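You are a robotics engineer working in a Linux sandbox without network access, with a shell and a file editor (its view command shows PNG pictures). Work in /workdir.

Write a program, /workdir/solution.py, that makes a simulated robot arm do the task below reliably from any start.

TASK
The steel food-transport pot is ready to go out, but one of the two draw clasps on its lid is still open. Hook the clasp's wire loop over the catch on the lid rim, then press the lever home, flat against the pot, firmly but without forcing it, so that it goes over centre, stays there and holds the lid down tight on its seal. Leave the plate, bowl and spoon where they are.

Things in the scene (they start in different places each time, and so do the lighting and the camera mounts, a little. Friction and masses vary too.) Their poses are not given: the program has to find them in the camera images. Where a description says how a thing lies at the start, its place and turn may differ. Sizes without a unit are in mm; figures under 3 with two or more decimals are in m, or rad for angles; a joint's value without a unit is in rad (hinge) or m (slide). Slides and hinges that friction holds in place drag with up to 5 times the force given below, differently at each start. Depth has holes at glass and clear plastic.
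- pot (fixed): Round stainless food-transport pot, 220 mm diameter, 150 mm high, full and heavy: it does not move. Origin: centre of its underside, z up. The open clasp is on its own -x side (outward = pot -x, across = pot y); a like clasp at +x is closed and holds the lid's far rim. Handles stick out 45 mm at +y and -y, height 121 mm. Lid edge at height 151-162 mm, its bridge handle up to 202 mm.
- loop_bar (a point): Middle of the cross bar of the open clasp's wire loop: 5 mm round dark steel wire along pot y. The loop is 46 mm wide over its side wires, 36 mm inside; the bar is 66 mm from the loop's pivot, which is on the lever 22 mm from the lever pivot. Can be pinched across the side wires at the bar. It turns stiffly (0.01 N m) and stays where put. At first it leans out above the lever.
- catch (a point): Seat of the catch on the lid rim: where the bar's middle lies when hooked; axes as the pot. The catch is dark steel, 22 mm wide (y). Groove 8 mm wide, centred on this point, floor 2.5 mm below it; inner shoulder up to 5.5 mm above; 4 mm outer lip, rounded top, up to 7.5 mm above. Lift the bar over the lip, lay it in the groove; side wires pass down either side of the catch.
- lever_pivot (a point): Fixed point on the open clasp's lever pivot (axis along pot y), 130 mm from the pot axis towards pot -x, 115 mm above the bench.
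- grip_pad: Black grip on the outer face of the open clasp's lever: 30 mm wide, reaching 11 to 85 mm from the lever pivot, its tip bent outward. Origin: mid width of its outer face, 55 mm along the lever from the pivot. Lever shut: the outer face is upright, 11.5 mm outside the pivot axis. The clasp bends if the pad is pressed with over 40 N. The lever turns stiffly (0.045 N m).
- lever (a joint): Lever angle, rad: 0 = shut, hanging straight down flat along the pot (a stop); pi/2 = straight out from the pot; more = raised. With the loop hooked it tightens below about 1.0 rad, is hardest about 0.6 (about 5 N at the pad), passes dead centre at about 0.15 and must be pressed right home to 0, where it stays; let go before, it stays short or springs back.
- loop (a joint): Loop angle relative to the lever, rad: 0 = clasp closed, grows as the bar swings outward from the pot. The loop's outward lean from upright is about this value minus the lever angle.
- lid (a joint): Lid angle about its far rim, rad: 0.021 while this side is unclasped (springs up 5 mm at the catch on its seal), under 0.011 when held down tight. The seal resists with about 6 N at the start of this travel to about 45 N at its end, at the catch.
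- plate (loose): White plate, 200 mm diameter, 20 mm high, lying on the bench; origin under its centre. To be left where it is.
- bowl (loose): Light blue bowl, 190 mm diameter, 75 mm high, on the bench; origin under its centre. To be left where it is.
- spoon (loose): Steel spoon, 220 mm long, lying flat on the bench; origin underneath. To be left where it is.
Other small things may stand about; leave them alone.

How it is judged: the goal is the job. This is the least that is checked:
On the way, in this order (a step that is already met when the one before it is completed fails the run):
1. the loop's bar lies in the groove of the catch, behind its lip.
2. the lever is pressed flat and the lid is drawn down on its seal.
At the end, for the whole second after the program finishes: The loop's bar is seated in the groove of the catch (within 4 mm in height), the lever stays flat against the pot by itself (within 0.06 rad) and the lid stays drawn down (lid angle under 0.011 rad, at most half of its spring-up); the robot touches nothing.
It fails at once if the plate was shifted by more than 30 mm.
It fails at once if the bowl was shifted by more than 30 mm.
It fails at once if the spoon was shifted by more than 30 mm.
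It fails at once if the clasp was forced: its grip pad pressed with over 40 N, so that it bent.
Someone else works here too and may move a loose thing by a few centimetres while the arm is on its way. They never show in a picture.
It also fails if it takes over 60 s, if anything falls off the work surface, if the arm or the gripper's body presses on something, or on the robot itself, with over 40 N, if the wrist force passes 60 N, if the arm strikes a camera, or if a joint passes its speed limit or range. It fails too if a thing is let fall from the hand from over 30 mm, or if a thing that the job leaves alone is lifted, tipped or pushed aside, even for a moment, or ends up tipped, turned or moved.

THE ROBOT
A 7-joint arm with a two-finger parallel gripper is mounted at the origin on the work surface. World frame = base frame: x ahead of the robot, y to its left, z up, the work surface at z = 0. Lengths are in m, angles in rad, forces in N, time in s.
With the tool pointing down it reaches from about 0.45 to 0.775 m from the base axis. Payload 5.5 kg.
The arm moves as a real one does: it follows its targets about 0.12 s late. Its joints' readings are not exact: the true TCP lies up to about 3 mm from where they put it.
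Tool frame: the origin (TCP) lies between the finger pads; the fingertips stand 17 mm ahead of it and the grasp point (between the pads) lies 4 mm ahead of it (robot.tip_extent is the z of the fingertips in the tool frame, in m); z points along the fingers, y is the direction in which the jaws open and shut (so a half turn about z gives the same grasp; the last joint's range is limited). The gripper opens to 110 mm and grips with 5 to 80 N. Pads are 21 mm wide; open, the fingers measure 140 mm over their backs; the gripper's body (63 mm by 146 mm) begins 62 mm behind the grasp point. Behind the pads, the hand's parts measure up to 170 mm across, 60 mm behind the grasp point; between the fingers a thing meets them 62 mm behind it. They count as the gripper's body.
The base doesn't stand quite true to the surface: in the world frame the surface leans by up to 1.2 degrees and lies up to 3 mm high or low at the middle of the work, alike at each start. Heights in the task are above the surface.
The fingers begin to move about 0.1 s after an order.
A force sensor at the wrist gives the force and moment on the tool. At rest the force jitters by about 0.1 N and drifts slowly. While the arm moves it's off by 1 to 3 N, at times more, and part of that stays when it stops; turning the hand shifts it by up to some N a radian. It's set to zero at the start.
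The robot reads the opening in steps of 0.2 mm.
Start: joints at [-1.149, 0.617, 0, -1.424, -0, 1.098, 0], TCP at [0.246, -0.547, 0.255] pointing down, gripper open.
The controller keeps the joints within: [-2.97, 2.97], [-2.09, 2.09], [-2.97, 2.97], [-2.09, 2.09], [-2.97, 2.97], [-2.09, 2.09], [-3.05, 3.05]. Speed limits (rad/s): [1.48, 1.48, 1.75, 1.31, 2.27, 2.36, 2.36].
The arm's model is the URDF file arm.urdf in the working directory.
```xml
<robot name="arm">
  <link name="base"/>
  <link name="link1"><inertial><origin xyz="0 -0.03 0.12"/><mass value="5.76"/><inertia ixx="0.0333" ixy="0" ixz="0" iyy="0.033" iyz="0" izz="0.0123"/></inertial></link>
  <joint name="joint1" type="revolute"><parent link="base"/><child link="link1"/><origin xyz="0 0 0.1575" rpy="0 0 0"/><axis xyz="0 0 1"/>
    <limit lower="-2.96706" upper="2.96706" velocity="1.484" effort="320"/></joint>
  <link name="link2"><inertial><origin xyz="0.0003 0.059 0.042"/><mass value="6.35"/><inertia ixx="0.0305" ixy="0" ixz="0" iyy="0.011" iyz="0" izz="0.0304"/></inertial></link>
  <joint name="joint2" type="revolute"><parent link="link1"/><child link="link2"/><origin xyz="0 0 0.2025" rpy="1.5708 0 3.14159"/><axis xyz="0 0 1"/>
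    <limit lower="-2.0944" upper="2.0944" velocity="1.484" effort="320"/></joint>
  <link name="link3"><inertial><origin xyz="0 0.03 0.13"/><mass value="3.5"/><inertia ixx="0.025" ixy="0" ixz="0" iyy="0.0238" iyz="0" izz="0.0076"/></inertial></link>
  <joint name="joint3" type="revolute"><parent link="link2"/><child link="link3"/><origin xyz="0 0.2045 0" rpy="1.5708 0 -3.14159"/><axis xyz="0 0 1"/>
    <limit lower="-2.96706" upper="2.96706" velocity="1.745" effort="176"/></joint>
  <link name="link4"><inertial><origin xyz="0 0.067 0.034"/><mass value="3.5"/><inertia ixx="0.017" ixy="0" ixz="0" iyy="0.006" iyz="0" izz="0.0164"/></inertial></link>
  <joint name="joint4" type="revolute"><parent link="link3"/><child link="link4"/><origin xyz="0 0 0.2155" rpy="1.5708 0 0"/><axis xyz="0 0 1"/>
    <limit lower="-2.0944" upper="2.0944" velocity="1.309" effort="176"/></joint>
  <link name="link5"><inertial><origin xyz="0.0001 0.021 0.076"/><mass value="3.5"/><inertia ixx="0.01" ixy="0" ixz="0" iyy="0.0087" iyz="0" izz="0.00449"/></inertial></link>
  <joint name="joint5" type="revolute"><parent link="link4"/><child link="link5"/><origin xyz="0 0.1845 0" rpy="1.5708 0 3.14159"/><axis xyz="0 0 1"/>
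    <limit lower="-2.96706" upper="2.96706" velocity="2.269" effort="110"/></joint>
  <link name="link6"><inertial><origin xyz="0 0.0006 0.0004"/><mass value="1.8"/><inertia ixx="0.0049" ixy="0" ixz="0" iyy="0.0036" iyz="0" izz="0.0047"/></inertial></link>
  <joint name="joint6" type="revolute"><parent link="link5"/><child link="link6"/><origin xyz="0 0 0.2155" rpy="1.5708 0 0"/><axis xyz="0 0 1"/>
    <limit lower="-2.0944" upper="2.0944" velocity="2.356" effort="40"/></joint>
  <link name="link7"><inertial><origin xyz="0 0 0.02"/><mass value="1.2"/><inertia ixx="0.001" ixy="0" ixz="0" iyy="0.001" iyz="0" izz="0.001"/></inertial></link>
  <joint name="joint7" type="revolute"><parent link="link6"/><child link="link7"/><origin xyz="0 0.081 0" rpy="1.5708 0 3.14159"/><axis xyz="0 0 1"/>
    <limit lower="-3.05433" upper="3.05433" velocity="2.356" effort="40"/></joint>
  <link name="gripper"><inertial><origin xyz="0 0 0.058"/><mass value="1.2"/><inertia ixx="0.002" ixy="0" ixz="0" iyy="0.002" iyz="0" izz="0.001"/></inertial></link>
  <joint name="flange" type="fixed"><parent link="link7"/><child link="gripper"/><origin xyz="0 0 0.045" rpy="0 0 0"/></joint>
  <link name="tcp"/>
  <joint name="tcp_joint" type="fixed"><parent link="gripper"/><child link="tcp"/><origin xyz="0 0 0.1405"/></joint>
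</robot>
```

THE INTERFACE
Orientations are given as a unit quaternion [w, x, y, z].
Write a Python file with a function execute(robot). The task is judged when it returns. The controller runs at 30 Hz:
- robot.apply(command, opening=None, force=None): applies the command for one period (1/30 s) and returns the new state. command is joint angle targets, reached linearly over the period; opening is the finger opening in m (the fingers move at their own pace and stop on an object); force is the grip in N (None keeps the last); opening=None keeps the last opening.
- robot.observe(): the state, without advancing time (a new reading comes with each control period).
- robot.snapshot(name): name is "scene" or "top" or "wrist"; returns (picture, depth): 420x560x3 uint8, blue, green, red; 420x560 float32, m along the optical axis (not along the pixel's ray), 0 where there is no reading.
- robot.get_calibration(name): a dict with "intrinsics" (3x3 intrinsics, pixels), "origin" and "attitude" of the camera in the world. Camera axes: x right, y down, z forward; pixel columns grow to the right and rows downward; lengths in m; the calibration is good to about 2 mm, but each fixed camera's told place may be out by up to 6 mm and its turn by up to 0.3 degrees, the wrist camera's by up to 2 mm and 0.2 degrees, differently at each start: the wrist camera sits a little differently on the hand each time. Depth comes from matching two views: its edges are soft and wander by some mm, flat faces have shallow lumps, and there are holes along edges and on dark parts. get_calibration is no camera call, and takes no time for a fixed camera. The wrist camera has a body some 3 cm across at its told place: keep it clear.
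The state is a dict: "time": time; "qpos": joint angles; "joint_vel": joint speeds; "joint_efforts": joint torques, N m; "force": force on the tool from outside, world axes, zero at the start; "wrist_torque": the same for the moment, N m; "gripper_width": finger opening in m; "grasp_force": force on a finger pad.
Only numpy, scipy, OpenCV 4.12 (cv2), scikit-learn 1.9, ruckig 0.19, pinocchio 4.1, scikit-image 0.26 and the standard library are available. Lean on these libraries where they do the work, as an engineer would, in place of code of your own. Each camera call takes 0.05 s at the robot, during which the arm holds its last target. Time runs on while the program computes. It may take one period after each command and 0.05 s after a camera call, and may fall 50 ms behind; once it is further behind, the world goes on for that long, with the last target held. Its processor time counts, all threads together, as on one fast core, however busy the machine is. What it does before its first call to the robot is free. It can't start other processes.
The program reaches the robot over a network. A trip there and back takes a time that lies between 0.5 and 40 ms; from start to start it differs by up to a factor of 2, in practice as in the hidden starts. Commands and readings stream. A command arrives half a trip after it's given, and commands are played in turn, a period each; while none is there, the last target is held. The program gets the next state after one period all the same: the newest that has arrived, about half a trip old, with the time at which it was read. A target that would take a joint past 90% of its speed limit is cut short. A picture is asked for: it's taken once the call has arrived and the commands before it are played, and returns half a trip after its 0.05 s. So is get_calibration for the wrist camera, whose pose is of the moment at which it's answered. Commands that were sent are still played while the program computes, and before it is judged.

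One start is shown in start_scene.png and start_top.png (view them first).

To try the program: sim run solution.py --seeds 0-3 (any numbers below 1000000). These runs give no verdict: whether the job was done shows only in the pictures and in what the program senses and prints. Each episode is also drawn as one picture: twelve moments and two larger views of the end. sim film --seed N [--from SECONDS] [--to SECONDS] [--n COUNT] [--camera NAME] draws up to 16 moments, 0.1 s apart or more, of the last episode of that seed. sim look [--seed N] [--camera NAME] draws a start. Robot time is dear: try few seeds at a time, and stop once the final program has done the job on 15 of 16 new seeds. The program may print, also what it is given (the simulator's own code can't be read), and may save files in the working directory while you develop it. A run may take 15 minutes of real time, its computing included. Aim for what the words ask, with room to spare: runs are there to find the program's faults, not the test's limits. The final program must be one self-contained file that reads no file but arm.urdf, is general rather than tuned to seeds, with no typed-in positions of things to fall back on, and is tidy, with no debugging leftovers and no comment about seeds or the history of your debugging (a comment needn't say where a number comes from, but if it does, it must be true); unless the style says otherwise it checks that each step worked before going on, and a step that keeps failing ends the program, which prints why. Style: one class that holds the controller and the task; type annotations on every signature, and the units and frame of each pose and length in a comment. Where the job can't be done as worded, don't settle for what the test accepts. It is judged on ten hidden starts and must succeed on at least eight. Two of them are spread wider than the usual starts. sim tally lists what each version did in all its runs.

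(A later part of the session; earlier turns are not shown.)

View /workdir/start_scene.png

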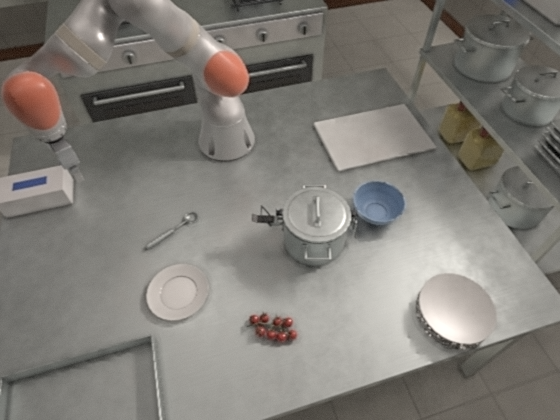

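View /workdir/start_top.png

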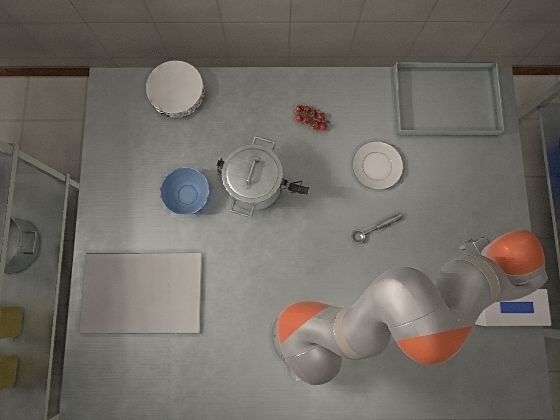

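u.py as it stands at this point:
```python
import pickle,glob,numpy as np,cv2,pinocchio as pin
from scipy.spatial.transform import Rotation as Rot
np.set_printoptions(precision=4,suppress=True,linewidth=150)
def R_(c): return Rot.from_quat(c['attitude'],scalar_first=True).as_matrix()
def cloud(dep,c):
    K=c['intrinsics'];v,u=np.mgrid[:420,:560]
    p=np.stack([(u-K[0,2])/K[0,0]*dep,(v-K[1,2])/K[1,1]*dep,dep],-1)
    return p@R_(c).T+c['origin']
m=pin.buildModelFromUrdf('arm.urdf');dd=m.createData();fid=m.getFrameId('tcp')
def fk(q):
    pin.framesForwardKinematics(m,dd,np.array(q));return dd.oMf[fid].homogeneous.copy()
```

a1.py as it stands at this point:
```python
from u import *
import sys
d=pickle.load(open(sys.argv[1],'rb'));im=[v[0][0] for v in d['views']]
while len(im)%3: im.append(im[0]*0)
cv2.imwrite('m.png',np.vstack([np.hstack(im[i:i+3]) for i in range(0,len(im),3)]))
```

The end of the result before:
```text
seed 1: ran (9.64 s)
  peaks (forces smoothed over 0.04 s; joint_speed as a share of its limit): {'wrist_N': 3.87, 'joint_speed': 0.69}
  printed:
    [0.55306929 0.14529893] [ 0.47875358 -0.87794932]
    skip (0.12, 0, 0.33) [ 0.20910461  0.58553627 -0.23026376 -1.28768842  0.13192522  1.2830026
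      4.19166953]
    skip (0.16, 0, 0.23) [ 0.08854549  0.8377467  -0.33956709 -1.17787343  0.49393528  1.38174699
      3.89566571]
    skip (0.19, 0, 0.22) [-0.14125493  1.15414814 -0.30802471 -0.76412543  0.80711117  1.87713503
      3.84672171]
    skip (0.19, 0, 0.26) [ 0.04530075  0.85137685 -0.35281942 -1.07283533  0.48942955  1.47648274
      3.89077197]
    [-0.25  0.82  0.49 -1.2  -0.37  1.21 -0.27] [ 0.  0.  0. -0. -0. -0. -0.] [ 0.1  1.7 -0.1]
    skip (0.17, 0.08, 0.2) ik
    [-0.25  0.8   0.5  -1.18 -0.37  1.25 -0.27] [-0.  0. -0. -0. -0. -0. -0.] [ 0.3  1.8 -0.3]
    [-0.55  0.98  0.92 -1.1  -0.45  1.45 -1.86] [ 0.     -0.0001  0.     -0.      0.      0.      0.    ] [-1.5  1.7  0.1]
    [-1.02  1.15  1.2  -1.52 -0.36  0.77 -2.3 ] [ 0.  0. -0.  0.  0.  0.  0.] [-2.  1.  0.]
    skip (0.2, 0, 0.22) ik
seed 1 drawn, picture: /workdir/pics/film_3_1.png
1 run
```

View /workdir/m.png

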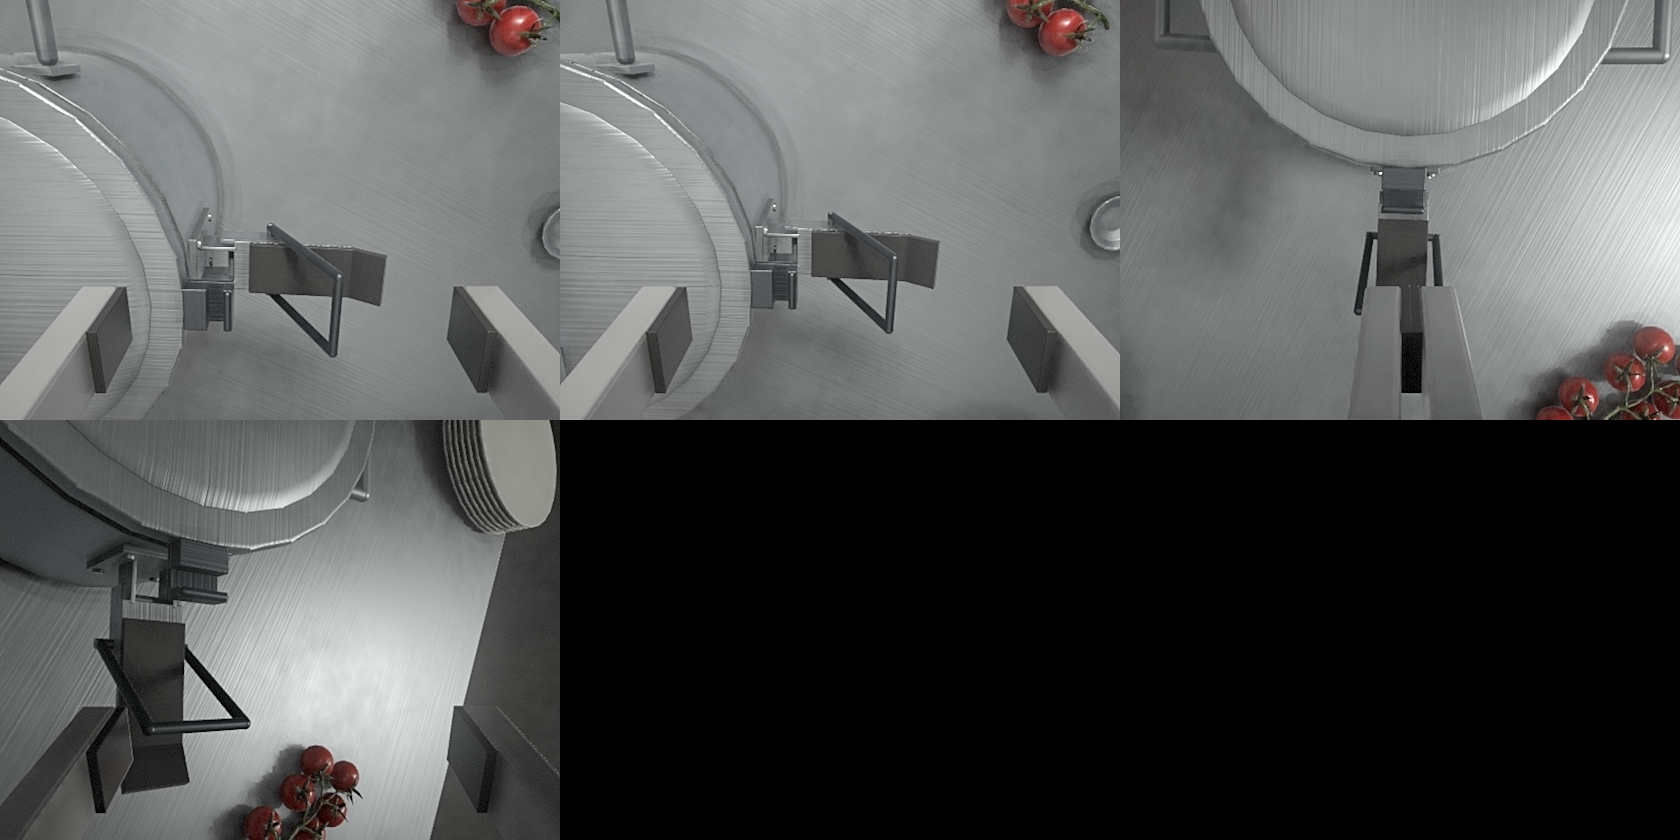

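```bash
cd /workdir; python -c "import matplotlib" ; cat > a2.py <<'E'
from u import *
import sys
d=pickle.load(open(sys.argv[1],'rb'));F=d['F'];rows=[]
for (im,dep),c,s in [d['views'][i] for i in eval(sys.argv[2])]:
    P=(cloud(dep,c)-F[:3,3])@F[:3,:3]*1000
    h=cv2.applyColorMap(np.clip((P[...,2]-90)/100*255,0,255).astype('u1'),cv2.COLORMAP_TURBO);h[dep==0]=0
    S=np.full((420,560,3),(255,220,200),'u1');Tp=S.copy()
    for g in range(0,300,10):
        cv2.line(S,((g-90)*4,0),((g-90)*4,420),(230,190,170));cv2.line(S,(0,(190-g)*4),(560,(190-g)*4),(230,190,170))
    k=(dep>0)&(abs(P[...,1])<12);p=P[k];x=((p[:,0]-90)*4).astype(int);y=((190-p[:,2])*4).astype(int);ok=(x>=0)&(x<560)&(y>=0)&(y<420);S[y[ok],x[ok]]=im[k][ok]//2
    k=(dep>0)&(P[...,2]>90);p=P[k];x=((p[:,0]-90)*4).astype(int);y=((52-p[:,1])*4).astype(int);ok=(x>=0)&(x<560)&(y>=0)&(y<420);Tp[y[ok],x[ok]]=im[k][ok]
    rows.append(np.hstack([h,S,Tp]))
cv2.imwrite('m.png',np.vstack(rows))
E
python a2.py d/p1_* [0,2,3]
```

View /workdir/m.png

View /workdir/pics/film_3_1.png

```text
Traceback (most recent call last):
  File "<string>", line 1, in <module>
    import matplotlib
ModuleNotFoundError: No module named 'matplotlib'
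```

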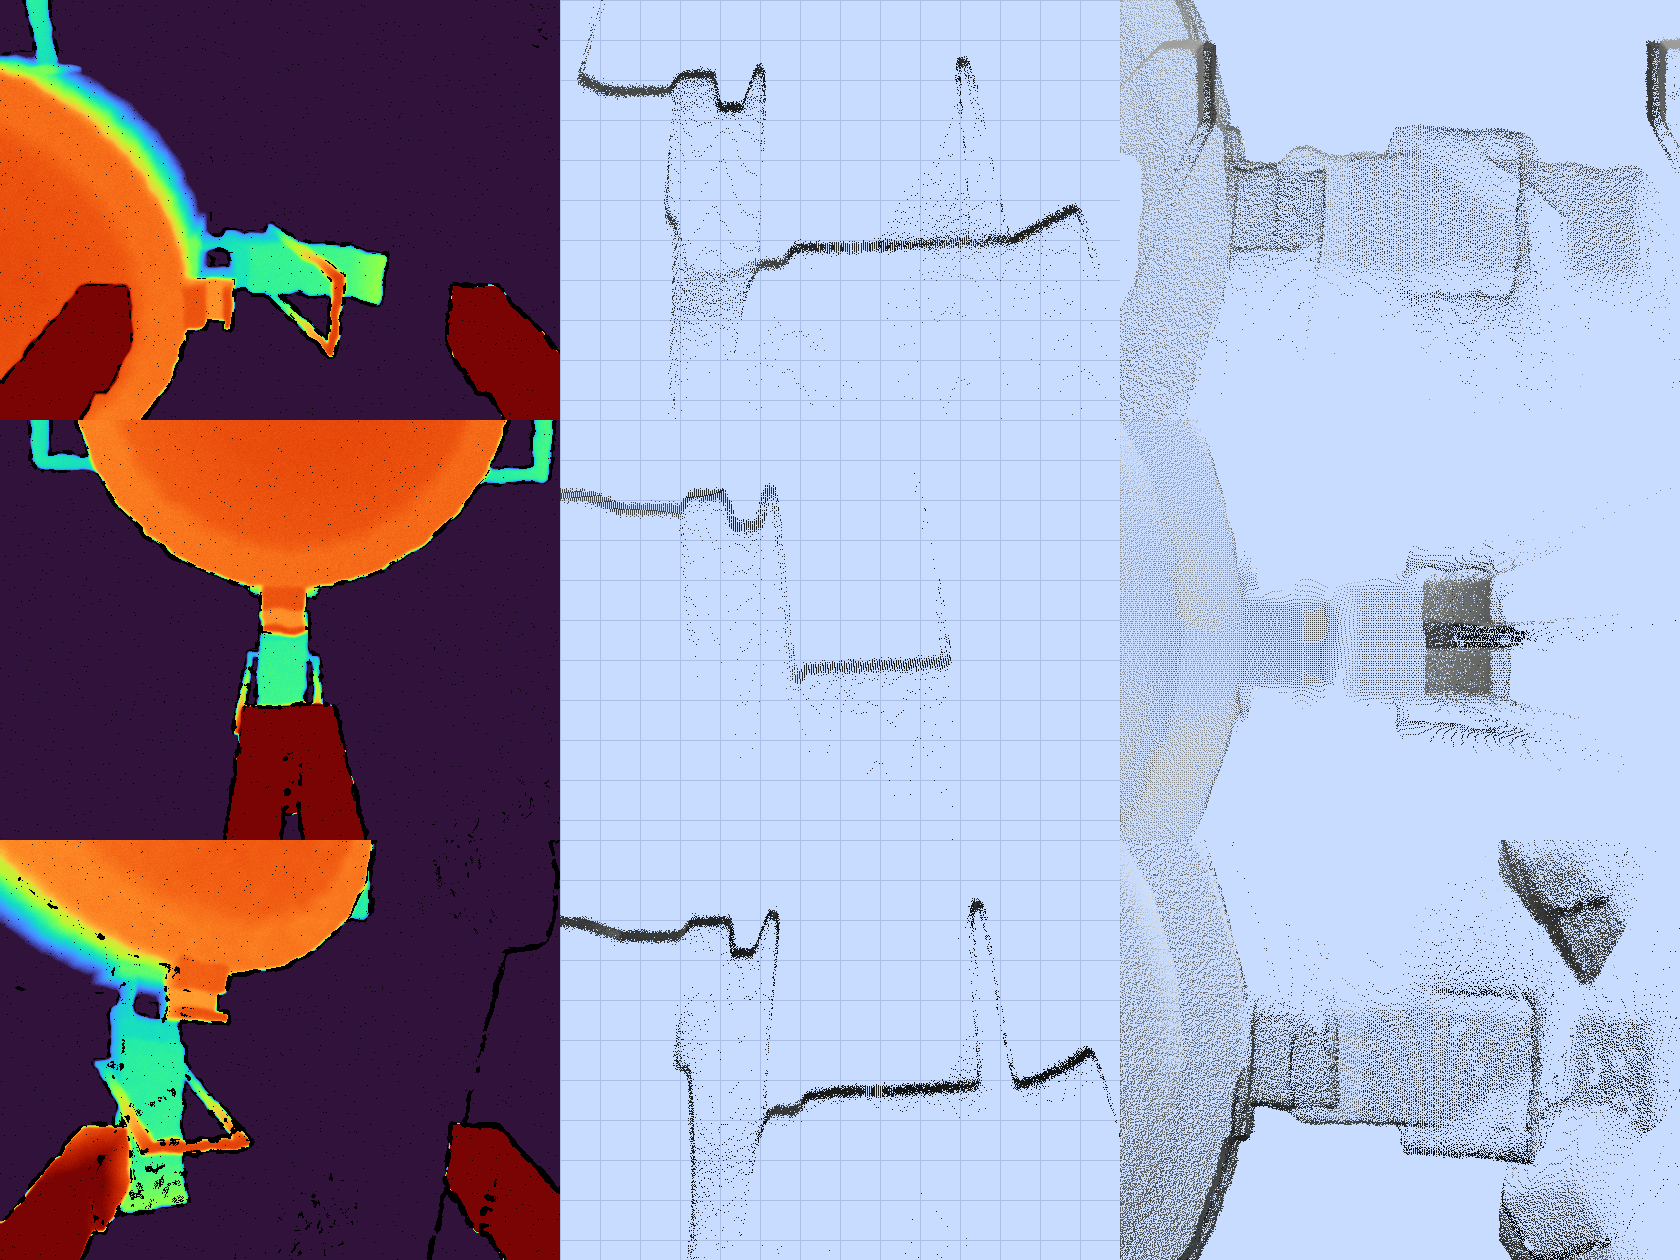

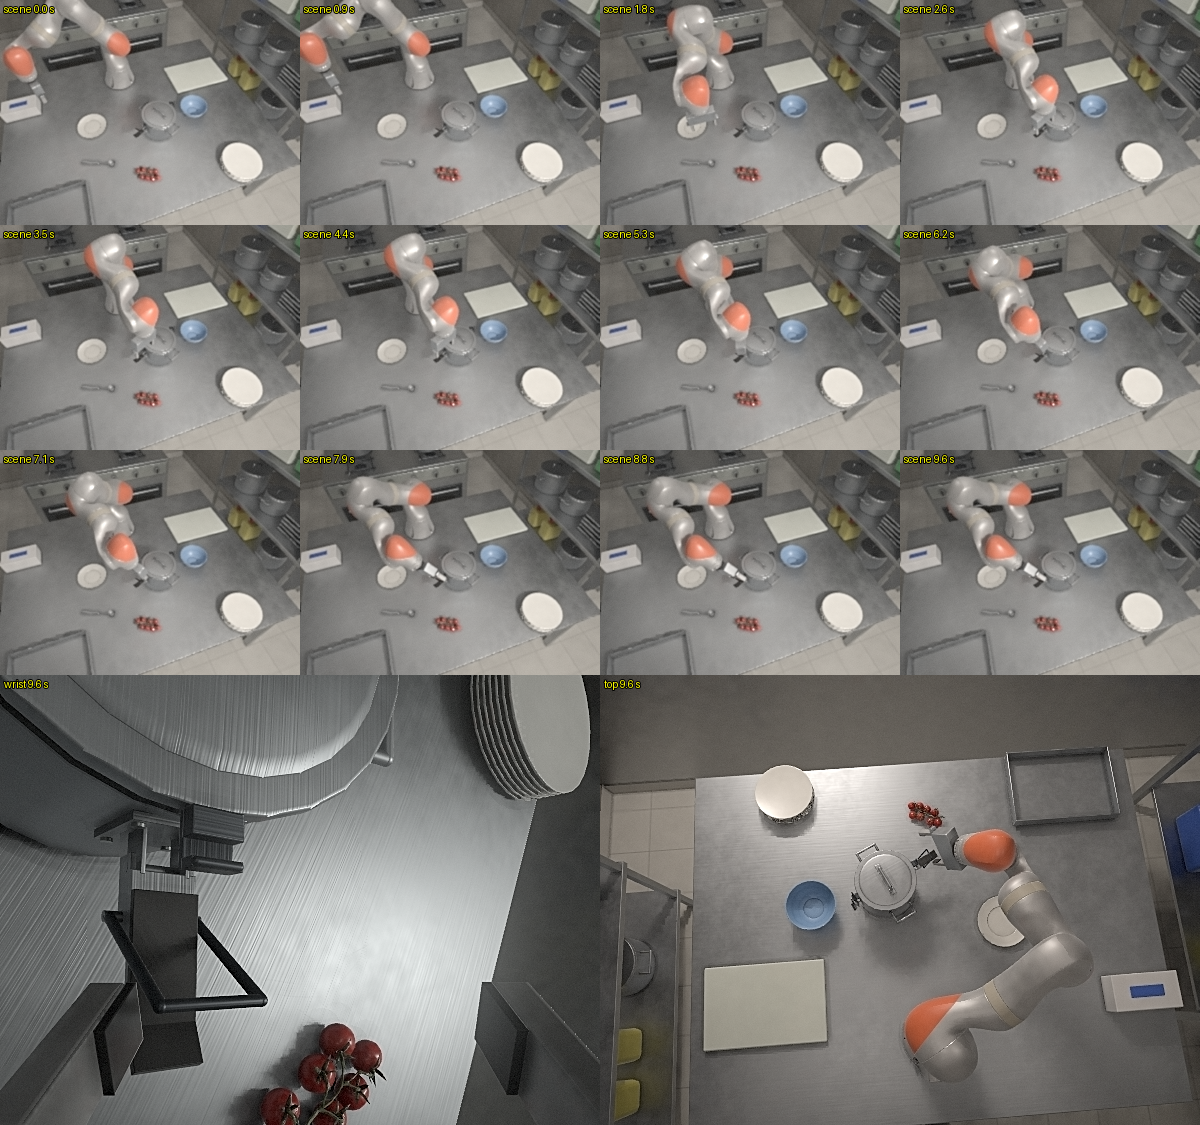

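```bash
cd /workdir; for s in $(seq 10 33); do sim look --seed $s --camera top; done >looks.txt; python -c "
import cv2,numpy as np
im=[cv2.imread(l.split()[-1])[60:380,140:420] for l in open('looks.txt')]
cv2.imwrite('m.png',np.vstack([np.hstack(im[i:i+6]) for i in range(0,24,6)]))"; sim tally
```

View /workdir/m.png

```text
version 1, p0.py: 2 runs, on seeds 1-2; peak wrist force 0 N, highest fall 0 mm, largest shift of a thing to be left alone 0 mm
version 2, p1.py: 1 runs, on seeds 1; peak wrist force 4 N, highest fall 0 mm, largest shift of a thing to be left alone 0 mm
The program as it stands hasn't run.
```

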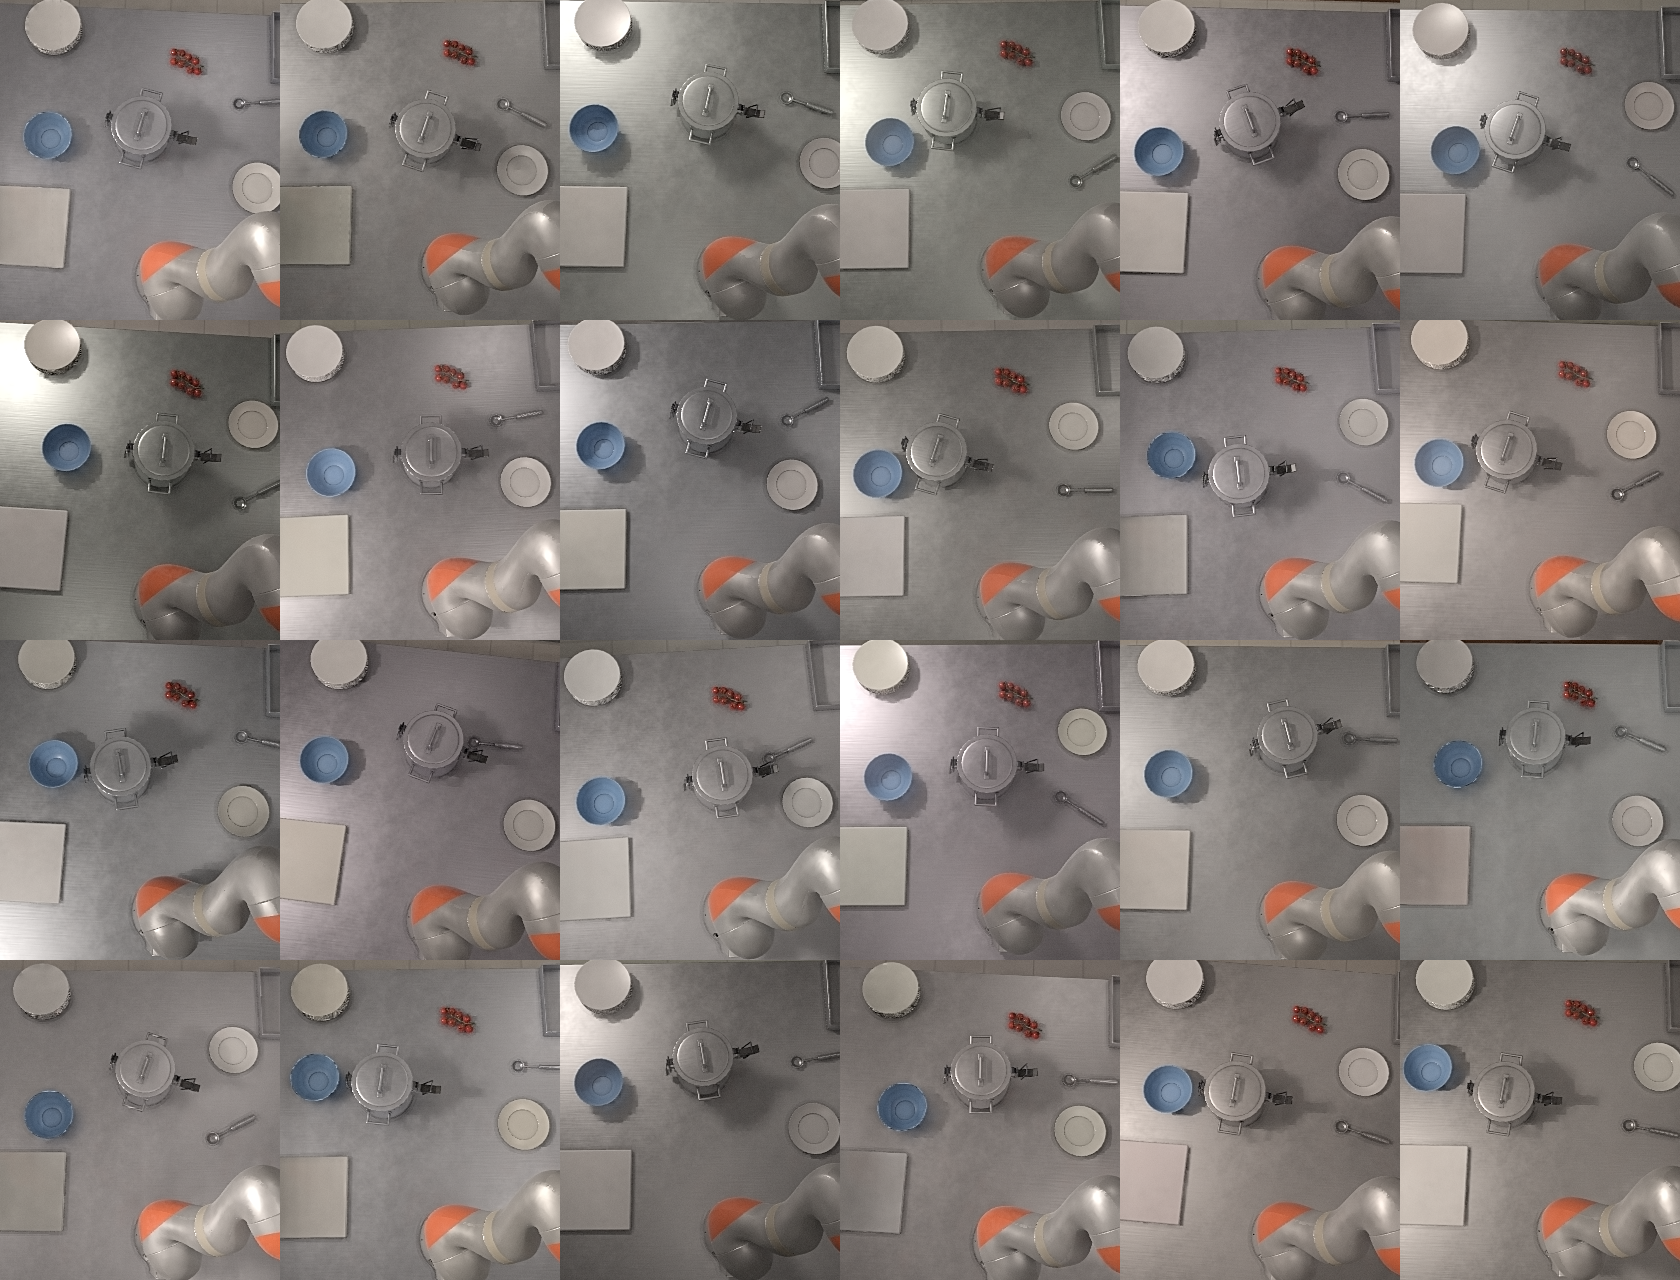

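```bash
cd /workdir; cat base.py > p2.py; cat >> p2.py <<'E'
def execute(robot):
    b=B(robot);d={'views':[]}
    for n in ('top','scene','wrist'): d[n]=(robot.snapshot(n),robot.get_calibration(n))
    d['s']=b.s
    c,o=b.coarse(d['top'][0][1],d['top'][1]);F=frame(c,o);d['F']=F;print(c,o)
    T=b.fk(b.q);T[2,3]+=.08;b.go(T)
    ik=b.ik;az=np.arctan2(c[1],c[0])
    b.ik=lambda T,q:ik(T,np.array([az-.3,.8,0,-1.2,0,1.2,az-.3-np.arctan2(o[1],o[0])-np.pi]))
    for p,t,op in [((.125,0,.29),.15,.11),((.175,0,.225),.2,.11),((.185,0,.225),.2,.06),((.15,0,.22),0.,.046)]:
        try: b.go(tool(F,p,t),op)
        except Exception as e: print('skip',p,e);continue
        b.ik=ik
        b.hold(.5)
        d['views'].append((robot.snapshot('wrist'),robot.get_calibration('wrist'),b.s));print(np.round(b.q,2),b.s['force'].round(1))
    pickle.dump(d,open(f'd/p2_{c[0]:.3f}_{c[1]:.3f}.pkl','wb'))
E
sim run p2.py --seeds 26,30,15,16; cat > a1.py <<'E'
from u import *
import sys
cv2.imwrite('m.png',np.vstack([np.hstack([v[0][0] for v in pickle.load(open(f,'rb'))['views'][:3]]) for f in sys.argv[1:]]))
E
python a1.py d/p2_*
```

View /workdir/m.png

```text
seed 26: ran (8.37 s)
  peaks (forces smoothed over 0.04 s; joint_speed as a share of its limit): {'wrist_N': 3.31, 'joint_speed': 0.69}
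  printed:
    [0.64088957 0.02978863] [ 0.32087105 -0.94712289]
    [-0.21  0.85  0.06 -0.94  0.09  1.43 -2.08] [-0.4  0.1  0. ]
    [-0.28  0.99  0.07 -0.84  0.11  1.42 -2.16] [-0.3  0.3  0. ]
    [-0.29  1.01  0.07 -0.81  0.11  1.44 -2.17] [-0.2  0.3  0.1]
    [-0.16  0.88 -0.01 -1.05  0.01  1.21 -2.06] [-0.2 -0.  -0.1]
seed 30: ran (8.22 s)
  peaks (forces smoothed over 0.04 s; joint_speed as a share of its limit): {'wrist_N': 3.33, 'joint_speed': 0.68}
  printed:
    [0.62170117 0.1115335 ] [ 0.18639406 -0.98247506]
    [-0.12  0.71  0.07 -1.18  0.1   1.29 -1.85] [ 0.3 -0.8 -0.1]
    [-0.21  0.82  0.08 -1.16  0.14  1.23 -1.96] [ 0.4 -0.8  0. ]
    [-0.22  0.83  0.08 -1.15  0.14  1.24 -1.98] [ 0.6 -0.7 -0.2]
    [-0.05  0.77 -0.01 -1.26  0.01  1.12 -1.82] [ 0.5 -0.8 -0.1]
seed 15: ran (8.22 s)
  peaks (forces smoothed over 0.04 s; joint_speed as a share of its limit): {'wrist_N': 3.3, 'joint_speed': 0.69}
  printed:
    [0.52481771 0.19461489] [-0.25926038 -0.96580746]
    [ 0.01  0.34  0.08 -1.77  0.14  0.99 -1.3 ] [-0.7 -1.   0.1]
    [-0.12  0.4   0.08 -1.88  0.23  0.83 -1.51] [-0.9 -0.8 -0.1]
    [-0.13  0.4   0.07 -1.89  0.23  0.83 -1.53] [-0.7 -0.7  0.1]
    [ 0.1   0.44  0.   -1.82 -0.    0.88 -1.21] [-0.7 -0.8  0. ]
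seed 16: ran (8.12 s)
  peaks (forces smoothed over 0.04 s; joint_speed as a share of its limit): {'wrist_N': 3.29, 'joint_speed': 0.69}
  printed:
    [0.52691641 0.03447379] [-0.00925091 -0.99995721]
    [-0.3   0.46  0.07 -1.59  0.13  1.13 -1.85] [0.5 1.7 0.1]
    [-0.4   0.58  0.07 -1.59  0.18  1.04 -2.  ] [0.3 1.7 0.2]
    [-0.42  0.58  0.07 -1.58  0.17  1.05 -2.01] [0.3 1.8 0.2]
    [-0.21  0.54 -0.01 -1.66  0.01  0.94 -1.78] [ 0.2  1.7 -0.1]
seed 15 drawn, picture: /workdir/pics/film_7_15.png
seed 16 drawn, picture: /workdir/pics/film_7_16.png
seed 26 drawn, picture: /workdir/pics/film_7_26.png
seed 30 drawn, picture: /workdir/pics/film_7_30.png
4 run
```

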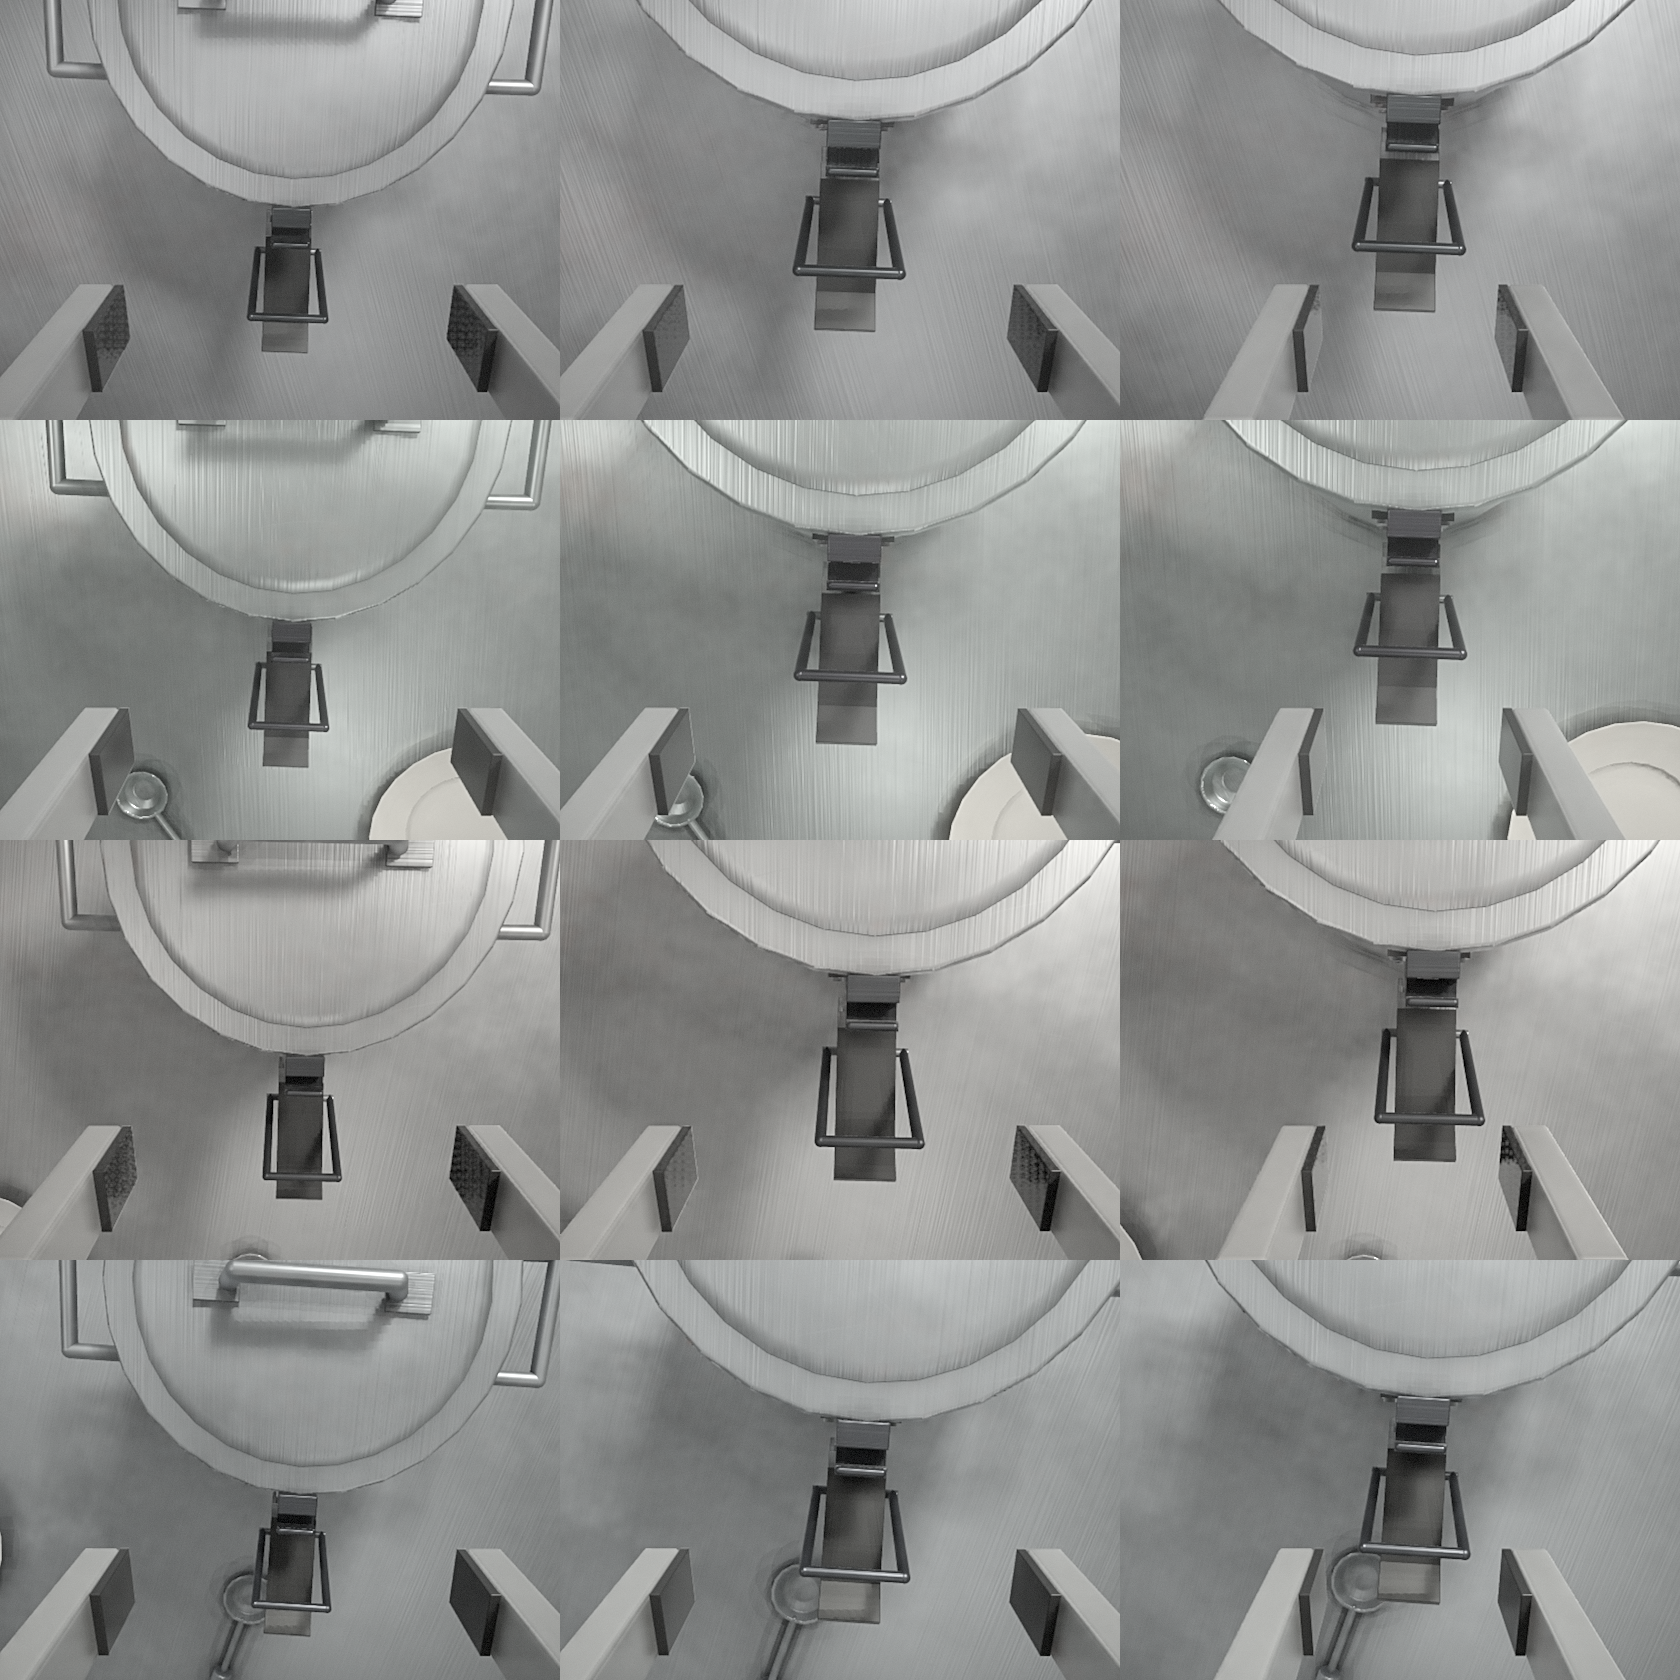

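```bash
cd /workdir; cat > a3.py <<'E'
from u import *
from scipy import ndimage,optimize
def plane(P):
    p=P[(abs(P[:,2])<.03)&(P[:,0]>.25)&(P[:,0]<.9)&(abs(P[:,1])<.5)][::5];A=np.c_[p[:,:2],np.ones(len(p))];k=np.ones(len(p),bool)
    for t in (.012,.008,.005,.004,.004): w=np.linalg.lstsq(A[k],p[k,2],rcond=None)[0];k=abs(A@w-p[:,2])<t
    return w
rows=[]
for f in sorted(glob.glob('d/p2*')):
    d=pickle.load(open(f,'rb'));F=d['F'];print(f)
    for (im,dep),c,*_ in [d['top'],d['scene']]+d['views']:
        w=plane(cloud(dep,c)[dep>0]);print('  plane',w[:2],w@[*F[:2,3],1])
    (im,dep),c,s=d['views'][0];w=plane(cloud(dep,c)[dep>0]);n=np.r_[-w[:2],1];n/=np.linalg.norm(n)
    F=F.copy();F[2,3]=w@[*F[:2,3],1];F[:3,2]=n;F[:3,1]=np.cross(n,F[:3,0]);F[:3,1]/=np.linalg.norm(F[:3,1]);F[:3,0]=np.cross(F[:3,1],n)
    row=[]
    for i,((im,dep),c,s) in enumerate(d['views'][:3]):
        P=(cloud(dep,c)-F[:3,3])@F[:3,:3]*1000
        m=(dep>0)&(P[...,2]>158)&(P[...,2]<190);m=ndimage.binary_fill_holes(ndimage.binary_closing(m));e=m&~ndimage.binary_erosion(m)&(dep>0);e[:4]=0
        p=P[e];r=np.hypot(p[:,0],p[:,1]);p=p[(r>95)&(r<135)&(abs(p[:,1])>25)]
        x=optimize.least_squares(lambda x:np.hypot(p[:,0]-x[0],p[:,1]-x[1])-x[2],[0,0,113],loss='cauchy').x;print('  circ',x)
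        if i==0:x0=x
        P[...,:2]-=x0[:2]
        k=(dep>0)&(P[...,0]>145)&(abs(P[...,1])<40)&(P[...,2]>95)&(P[...,2]<190);ang=np.arctan2(P[k][:,1].mean(),P[k][:,0].mean());print('   ang',ang)
        P=P@Rot.from_euler('z',ang).as_matrix()
        S=np.full((420,560,3),(255,220,200),'u1')
        for g in range(0,300,10):
            cv2.line(S,((g-90)*4,0),((g-90)*4,420),(230,190,170));cv2.line(S,(0,(190-g)*4),(560,(190-g)*4),(230,190,170))
        k=(dep>0)&(abs(P[...,1])<7);p=P[k];x=((p[:,0]-90)*4).astype(int);y=((190-p[:,2])*4).astype(int);ok=(x>=0)&(x<560)&(y>=0)&(y<420);S[y[ok],x[ok]]=0
        if i<2:row.append(S)
    S=np.full((420,560,3),255,'u1')
    for (im,dep),c,s in d['views'][2:3]:
        T=fk(s['qpos']);p=((cloud(dep,c)-T[:3,3])@T[:3,:3]*1000)[dep>0];p=p[p[:,2]<25]
        for a,b in ((p[:,0]*4+80,(p[:,2]+70)*4),(p[:,1]*4+350,(p[:,2]+70)*4)):
            x=a.astype(int);y=b.astype(int);ok=(x>=0)&(x<560)&(y>=0)&(y<420);S[y[ok],x[ok]]=0
        cv2.line(S,(0,348),(560,348),(0,0,255));
        for x in (38,122,230,470):cv2.line(S,(x,0),(x,420),(0,0,255))
    rows.append(np.hstack(row+[S]))
cv2.imwrite('m.png',np.vstack(rows))
E
python a3.py
```

View /workdir/m.png

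```text
d/p2_0.525_0.195.pkl
  plane [0.0067 0.0161] 0.012057763299802713
  plane [0.006  0.0189] -0.00022736832302885576
  plane [0.0044 0.0118] 0.0002153441497976397
  plane [0.0045 0.0125] 0.00036477499420159345
  plane [0.0042 0.0126] 0.0003176760149749963
  plane [0.0033 0.0124] 0.0003061501514541095
  circ [ -8.4535   5.3259 111.7356]
   ang -0.037107166286133704
  circ [-10.7749   4.5162 112.973 ]
   ang -0.0412110913677257
  circ [ -9.6954   4.3373 112.096 ]
   ang -0.04140792460118199
d/p2_0.527_0.034.pkl
  plane [0.0059 0.0118] -0.009114006073534003
  plane [0.0053 0.0176] -0.012011469347986786
  plane [0.0071 0.0134] 0.00013225502612956071
  plane [0.0073 0.0149] 0.0001329669286974939
  plane [0.0078 0.0136] -3.695516820374518e-05
  plane [0.0084 0.0104] -0.000481743612656022
  circ [-11.6372   5.4084 111.2606]
   ang -0.03295909976791214
  circ [-13.7025   5.4821 113.1614]
   ang -0.03227449677084209
  circ [-10.2432   4.8579 110.1517]
   ang -0.031991199660503664
d/p2_0.622_0.112.pkl
  plane [0.0038 0.0142] -0.00101701130717904
  plane [0.0041 0.0125] -0.005619801470240496
  plane [0.0035 0.0184] -0.0018589962113191444
  plane [0.0039 0.0191] -0.0013459614106240605
  plane [0.0038 0.0189] -0.0013534720174114877
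  plane [0.0026 0.0181] -0.001480291289946225
  circ [ -4.3614  12.1227 112.0385]
   ang -0.02447733928397359
  circ [ -6.5462  11.9542 113.7297]
   ang -0.02299754071128948
  circ [ -6.2968  11.9898 113.4891]
   ang -0.021461703992079535
d/p2_0.641_0.030.pkl
  plane [-0.0005  0.0162] -0.009803980863124194
  plane [0.0026 0.0178] -0.003937147222563368
  plane [0.0052 0.0154] -0.0024740458395482137
  plane [0.0053 0.0153] -0.0022550791121434305
  plane [0.0054 0.0151] -0.002287391795720521
  plane [0.0048 0.0149] -0.0021450087649586757
  circ [  7.4243  13.4133 112.2959]
   ang -0.06073238293246948
  circ [  5.8043  13.3287 113.4669]
   ang -0.06439795413097094
  circ [  4.3824  13.2981 114.6042]
   ang -0.061305022842107704
```

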